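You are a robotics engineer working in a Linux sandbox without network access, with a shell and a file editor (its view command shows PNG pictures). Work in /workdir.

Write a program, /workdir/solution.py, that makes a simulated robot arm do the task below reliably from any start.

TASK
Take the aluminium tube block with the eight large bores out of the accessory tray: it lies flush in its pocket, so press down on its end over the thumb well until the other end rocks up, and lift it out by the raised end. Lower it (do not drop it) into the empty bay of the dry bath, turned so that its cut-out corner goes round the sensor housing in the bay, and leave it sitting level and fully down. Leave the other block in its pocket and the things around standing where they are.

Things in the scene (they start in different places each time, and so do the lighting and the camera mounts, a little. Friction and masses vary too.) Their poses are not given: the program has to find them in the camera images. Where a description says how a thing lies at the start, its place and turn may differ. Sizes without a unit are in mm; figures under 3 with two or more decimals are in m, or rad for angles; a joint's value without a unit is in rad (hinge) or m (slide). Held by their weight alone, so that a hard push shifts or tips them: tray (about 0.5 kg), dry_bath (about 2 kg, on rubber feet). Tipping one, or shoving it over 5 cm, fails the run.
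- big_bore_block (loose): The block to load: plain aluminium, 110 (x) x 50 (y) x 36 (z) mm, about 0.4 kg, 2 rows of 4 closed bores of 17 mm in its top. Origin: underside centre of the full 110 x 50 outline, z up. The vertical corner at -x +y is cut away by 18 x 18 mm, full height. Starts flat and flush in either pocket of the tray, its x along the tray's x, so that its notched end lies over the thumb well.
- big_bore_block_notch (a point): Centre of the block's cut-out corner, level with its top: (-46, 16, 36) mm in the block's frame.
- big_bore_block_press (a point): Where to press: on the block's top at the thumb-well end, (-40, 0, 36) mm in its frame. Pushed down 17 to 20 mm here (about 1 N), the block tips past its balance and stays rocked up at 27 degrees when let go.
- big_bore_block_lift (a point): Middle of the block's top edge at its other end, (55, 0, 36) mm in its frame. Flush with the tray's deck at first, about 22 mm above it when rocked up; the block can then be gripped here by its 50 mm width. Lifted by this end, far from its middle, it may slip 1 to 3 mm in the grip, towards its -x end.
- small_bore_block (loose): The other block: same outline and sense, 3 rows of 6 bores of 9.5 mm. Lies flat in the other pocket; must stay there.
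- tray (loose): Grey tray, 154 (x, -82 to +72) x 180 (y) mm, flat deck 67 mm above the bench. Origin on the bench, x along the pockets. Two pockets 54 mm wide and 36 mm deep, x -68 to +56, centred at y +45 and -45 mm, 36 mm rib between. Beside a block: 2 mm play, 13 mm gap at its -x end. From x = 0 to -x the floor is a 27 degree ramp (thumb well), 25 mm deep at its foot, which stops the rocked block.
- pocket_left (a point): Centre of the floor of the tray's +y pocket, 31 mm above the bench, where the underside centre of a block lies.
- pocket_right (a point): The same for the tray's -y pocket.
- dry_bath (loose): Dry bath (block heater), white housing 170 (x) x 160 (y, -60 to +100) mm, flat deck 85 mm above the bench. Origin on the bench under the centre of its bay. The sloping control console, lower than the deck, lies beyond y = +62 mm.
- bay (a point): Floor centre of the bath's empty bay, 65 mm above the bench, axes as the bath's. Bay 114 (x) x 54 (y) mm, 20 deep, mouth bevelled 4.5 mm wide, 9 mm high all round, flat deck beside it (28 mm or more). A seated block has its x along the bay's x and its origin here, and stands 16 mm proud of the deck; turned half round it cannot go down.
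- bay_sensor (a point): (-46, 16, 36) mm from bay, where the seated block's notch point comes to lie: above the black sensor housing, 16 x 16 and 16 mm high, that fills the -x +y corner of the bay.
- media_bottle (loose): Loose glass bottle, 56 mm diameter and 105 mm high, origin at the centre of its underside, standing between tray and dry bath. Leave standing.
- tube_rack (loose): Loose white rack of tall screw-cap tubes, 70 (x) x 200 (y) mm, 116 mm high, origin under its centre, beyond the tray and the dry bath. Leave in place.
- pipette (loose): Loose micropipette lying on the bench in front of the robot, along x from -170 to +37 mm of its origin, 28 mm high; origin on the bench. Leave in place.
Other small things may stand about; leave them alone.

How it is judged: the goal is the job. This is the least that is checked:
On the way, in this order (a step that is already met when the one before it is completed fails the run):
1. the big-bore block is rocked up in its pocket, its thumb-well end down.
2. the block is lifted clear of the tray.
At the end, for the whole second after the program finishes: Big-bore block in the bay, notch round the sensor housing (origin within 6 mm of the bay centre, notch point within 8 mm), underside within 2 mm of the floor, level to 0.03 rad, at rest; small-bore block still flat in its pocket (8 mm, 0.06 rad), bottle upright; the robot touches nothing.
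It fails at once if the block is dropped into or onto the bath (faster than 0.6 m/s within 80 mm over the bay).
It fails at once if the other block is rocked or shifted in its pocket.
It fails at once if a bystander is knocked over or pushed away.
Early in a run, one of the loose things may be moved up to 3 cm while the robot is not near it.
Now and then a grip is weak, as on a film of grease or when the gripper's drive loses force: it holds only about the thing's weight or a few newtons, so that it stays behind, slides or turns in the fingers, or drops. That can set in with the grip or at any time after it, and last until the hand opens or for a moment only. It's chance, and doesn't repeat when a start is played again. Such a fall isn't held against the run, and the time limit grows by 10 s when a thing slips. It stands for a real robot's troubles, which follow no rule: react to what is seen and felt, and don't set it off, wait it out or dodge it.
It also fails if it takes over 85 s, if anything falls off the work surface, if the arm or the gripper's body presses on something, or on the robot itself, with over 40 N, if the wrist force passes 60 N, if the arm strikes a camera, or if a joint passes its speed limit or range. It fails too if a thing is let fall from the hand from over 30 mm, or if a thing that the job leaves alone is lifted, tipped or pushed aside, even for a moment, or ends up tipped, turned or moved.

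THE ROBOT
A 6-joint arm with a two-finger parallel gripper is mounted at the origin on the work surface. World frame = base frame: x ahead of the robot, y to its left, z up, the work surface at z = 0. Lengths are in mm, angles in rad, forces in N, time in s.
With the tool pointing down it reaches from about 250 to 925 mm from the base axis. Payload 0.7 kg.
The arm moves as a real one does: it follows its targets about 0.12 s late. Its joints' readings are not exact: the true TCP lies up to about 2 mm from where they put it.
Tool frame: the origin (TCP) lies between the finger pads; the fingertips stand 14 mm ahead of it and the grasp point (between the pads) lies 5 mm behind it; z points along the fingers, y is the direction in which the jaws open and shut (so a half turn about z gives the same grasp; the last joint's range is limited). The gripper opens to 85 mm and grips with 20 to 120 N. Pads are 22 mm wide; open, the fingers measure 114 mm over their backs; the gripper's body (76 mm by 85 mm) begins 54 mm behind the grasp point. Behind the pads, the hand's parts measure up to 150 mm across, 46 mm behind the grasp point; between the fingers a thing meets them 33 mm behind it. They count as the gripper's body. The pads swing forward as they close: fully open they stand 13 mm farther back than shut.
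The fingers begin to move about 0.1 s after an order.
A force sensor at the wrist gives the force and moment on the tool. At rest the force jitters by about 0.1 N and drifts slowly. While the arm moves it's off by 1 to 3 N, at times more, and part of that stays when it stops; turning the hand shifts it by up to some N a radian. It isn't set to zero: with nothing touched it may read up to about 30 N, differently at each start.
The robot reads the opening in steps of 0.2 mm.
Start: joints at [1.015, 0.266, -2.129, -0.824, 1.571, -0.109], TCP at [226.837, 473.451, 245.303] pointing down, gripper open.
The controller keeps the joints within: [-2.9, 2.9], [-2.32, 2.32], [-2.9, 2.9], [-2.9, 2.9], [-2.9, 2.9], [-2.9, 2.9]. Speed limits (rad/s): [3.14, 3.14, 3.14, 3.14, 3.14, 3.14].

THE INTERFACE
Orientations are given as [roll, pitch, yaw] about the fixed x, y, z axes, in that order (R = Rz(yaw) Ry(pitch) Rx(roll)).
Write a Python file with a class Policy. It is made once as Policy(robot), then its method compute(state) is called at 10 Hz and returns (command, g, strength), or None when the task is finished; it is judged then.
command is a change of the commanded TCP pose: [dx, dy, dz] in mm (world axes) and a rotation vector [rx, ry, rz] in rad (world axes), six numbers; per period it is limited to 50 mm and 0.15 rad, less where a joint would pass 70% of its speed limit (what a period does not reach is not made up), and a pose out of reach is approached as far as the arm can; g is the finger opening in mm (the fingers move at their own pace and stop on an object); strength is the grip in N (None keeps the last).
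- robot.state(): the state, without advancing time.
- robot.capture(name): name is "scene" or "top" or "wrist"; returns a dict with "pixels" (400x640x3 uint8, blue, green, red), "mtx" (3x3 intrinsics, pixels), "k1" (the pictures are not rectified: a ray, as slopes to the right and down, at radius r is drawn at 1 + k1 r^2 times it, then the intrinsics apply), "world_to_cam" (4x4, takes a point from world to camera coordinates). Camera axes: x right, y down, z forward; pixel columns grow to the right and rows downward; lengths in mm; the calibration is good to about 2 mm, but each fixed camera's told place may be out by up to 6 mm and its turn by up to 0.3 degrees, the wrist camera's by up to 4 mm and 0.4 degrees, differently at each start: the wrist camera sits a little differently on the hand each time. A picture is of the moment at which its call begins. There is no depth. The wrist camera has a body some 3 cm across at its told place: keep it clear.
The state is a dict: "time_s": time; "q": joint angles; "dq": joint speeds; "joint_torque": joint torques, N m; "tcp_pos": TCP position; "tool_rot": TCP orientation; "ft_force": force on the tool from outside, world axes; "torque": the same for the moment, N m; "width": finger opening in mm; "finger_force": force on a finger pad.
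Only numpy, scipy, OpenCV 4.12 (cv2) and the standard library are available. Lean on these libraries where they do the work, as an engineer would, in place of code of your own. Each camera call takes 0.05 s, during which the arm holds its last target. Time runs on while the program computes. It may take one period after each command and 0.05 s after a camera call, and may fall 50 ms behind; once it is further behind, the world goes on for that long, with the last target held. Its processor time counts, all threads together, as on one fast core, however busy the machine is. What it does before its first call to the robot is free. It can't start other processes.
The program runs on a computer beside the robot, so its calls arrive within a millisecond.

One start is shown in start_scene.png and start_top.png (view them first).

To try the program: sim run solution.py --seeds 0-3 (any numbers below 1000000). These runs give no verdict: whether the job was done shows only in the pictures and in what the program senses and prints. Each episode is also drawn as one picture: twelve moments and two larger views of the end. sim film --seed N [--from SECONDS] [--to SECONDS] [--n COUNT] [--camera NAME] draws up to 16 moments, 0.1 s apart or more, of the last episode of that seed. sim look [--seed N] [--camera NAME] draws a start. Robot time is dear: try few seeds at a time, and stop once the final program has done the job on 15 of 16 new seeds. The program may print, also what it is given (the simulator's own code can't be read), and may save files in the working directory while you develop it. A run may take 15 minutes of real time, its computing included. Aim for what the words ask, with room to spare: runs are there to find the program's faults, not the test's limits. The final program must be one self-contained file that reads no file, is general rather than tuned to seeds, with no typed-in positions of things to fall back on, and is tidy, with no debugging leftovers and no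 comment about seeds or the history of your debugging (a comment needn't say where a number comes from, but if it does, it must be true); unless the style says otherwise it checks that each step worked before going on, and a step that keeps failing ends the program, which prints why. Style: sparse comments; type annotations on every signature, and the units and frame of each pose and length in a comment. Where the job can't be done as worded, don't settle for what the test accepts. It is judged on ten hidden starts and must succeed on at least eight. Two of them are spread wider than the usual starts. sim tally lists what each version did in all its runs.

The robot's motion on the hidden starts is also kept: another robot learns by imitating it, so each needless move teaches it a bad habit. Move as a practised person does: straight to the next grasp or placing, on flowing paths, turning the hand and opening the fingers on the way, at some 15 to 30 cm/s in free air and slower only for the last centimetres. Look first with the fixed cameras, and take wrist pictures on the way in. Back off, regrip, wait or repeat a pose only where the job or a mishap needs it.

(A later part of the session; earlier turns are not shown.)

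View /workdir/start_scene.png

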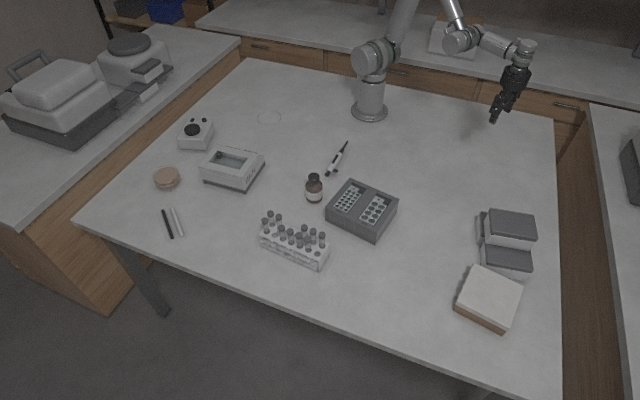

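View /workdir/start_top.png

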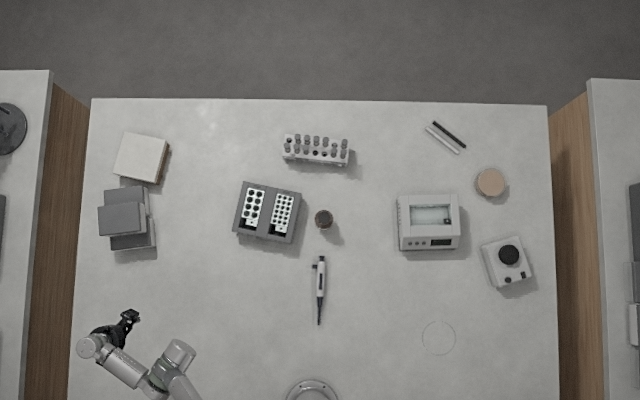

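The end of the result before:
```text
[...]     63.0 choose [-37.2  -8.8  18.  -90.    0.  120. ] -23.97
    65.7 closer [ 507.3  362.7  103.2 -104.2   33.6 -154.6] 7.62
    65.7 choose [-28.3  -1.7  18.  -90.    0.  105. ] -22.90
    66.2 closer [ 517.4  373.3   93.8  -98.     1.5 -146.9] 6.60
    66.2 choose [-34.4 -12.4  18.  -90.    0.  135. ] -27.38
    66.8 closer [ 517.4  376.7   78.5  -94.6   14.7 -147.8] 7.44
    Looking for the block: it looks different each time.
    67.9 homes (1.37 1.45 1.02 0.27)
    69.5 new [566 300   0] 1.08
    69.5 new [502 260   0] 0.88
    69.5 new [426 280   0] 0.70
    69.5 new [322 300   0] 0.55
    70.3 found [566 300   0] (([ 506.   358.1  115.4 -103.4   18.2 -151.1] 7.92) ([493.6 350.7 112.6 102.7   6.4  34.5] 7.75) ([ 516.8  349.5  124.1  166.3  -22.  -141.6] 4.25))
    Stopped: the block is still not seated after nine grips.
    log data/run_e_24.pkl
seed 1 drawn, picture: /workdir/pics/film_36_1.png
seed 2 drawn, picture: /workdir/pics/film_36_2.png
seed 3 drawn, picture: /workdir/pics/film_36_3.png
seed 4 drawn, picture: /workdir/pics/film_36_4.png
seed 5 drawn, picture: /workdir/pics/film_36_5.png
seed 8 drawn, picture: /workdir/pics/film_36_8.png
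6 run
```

```bash
cd /workdir; sim tally | tail -3; cat > dev/t5.py <<'E'
exec(open('dev/lib.py').read())
rows=[]
for k in(226,56,688,1702,347,24):
    L=load(f'data/run_e_{k}.pkl');P=L['pics'];j=[i for i,p in enumerate(P) if p[0]=='top'][2]
    print(k,j,[(i,p[0][0],round(p[1]['time_s'],1)) for i,p in enumerate(P[:22])])
    r=[P[i][2]['pixels'] for i in(j-2,j-1,j+2)]+[cv2.resize(P[j+1][2]['pixels'][90:290,200:470],(540,400))]
    rows.append(cv2.resize(np.hstack(r),None,fx=.8,fy=.8))
cv2.imwrite('m.png',np.vstack(rows))
E
python3 dev/t5.py
```

View /workdir/m.png

```text
version 7, dev/run.py: 6 runs, on seeds 2-5,7,11; peak wrist force 14 N, highest fall 51 mm, largest shift of a thing to be left alone 5 mm
version 8, dev/run.py: 6 runs, on seeds 1-5,8; peak wrist force 20 N, highest fall 46 mm, largest shift of a thing to be left alone 27 mm
The program as it stands hasn't run.
226 11 [(0, 't', 0.0), (1, 'w', 0.1), (2, 's', 0.3), (3, 'w', 3.1), (4, 'w', 3.9), (5, 'w', 4.1), (6, 'w', 5.9), (7, 't', 6.5), (8, 's', 6.6), (9, 'w', 7.5), (10, 'w', 10.2), (11, 't', 11.3), (12, 's', 11.4), (13, 'w', 12.5), (14, 'w', 15.9), (15, 'w', 17.0), (16, 't', 18.6), (17, 's', 18.6), (18, 'w', 19.4), (19, 'w', 21.6), (20, 'w', 22.8), (21, 't', 23.7)]
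56 10 [(0, 't', 0.0), (1, 'w', 0.1), (2, 's', 0.3), (3, 'w', 1.8), (4, 'w', 2.4), (5, 'w', 4.1), (6, 't', 4.8), (7, 's', 4.8), (8, 'w', 5.8), (9, 'w', 8.5), (10, 't', 9.7), (11, 's', 9.7), (12, 'w', 10.7), (13, 'w', 14.0), (14, 'w', 15.2), (15, 't', 16.7), (16, 's', 16.8), (17, 'w', 17.5), (18, 'w', 19.9), (19, 'w', 20.4), (20, 'w', 20.9), (21, 'w', 22.1)]
688 12 [(0, 't', 0.0), (1, 'w', 0.1), (2, 's', 0.3), (3, 'w', 2.8), (4, 'w', 3.4), (5, 'w', 5.1), (6, 't', 5.8), (7, 's', 5.8), (8, 'w', 6.8), (9, 'w', 8.4), (10, 'w', 8.9), (11, 'w', 10.0), (12, 't', 10.8), (13, 's', 10.8), (14, 'w', 11.6), (15, 'w', 14.1), (16, 'w', 15.2), (17, 't', 16.2), (18, 's', 16.2), (19, 'w', 17.0), (20, 'w', 18.6), (21, 'w', 19.3)]
1702 11 [(0, 't', 0.0), (1, 'w', 0.1), (2, 's', 0.3), (3, 'w', 2.1), (4, 'w', 2.7), (5, 'w', 4.4), (6, 't', 5.1), (7, 's', 5.1), (8, 'w', 6.1), (9, 'w', 7.7), (10, 'w', 8.9), (11, 't', 9.7), (12, 's', 9.8), (13, 'w', 11.0), (14, 'w', 13.1), (15, 'w', 16.6), (16, 't', 17.5), (17, 's', 17.5), (18, 'w', 18.3), (19, 'w', 19.8), (20, 'w', 21.1), (21, 'w', 22.9)]
347 12 [(0, 't', 0.0), (1, 'w', 0.1), (2, 's', 0.3), (3, 'w', 3.0), (4, 'w', 3.5), (5, 'w', 5.2), (6, 't', 5.9), (7, 's', 6.0), (8, 'w', 6.9), (9, 'w', 8.4), (10, 'w', 8.9), (11, 'w', 10.1), (12, 't', 10.8), (13, 's', 10.8), (14, 'w', 11.9), (15, 'w', 14.6), (16, 'w', 15.3), (17, 'w', 16.7), (18, 'w', 17.9), (19, 't', 18.6), (20, 's', 18.7), (21, 'w', 19.4)]
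24 12 [(0, 't', 0.0), (1, 'w', 0.1), (2, 's', 0.3), (3, 'w', 1.4), (4, 'w', 2.0), (5, 'w', 3.7), (6, 't', 4.4), (7, 's', 4.4), (8, 'w', 5.4), (9, 'w', 6.4), (10, 'w', 6.9), (11, 'w', 8.0), (12, 't', 8.9), (13, 's', 8.9), (14, 'w', 9.8), (15, 'w', 12.5), (16, 'w', 13.6), (17, 't', 15.1), (18, 's', 15.1), (19, 'w', 15.9), (20, 'w', 18.5), (21, 'w', 19.0)]
```

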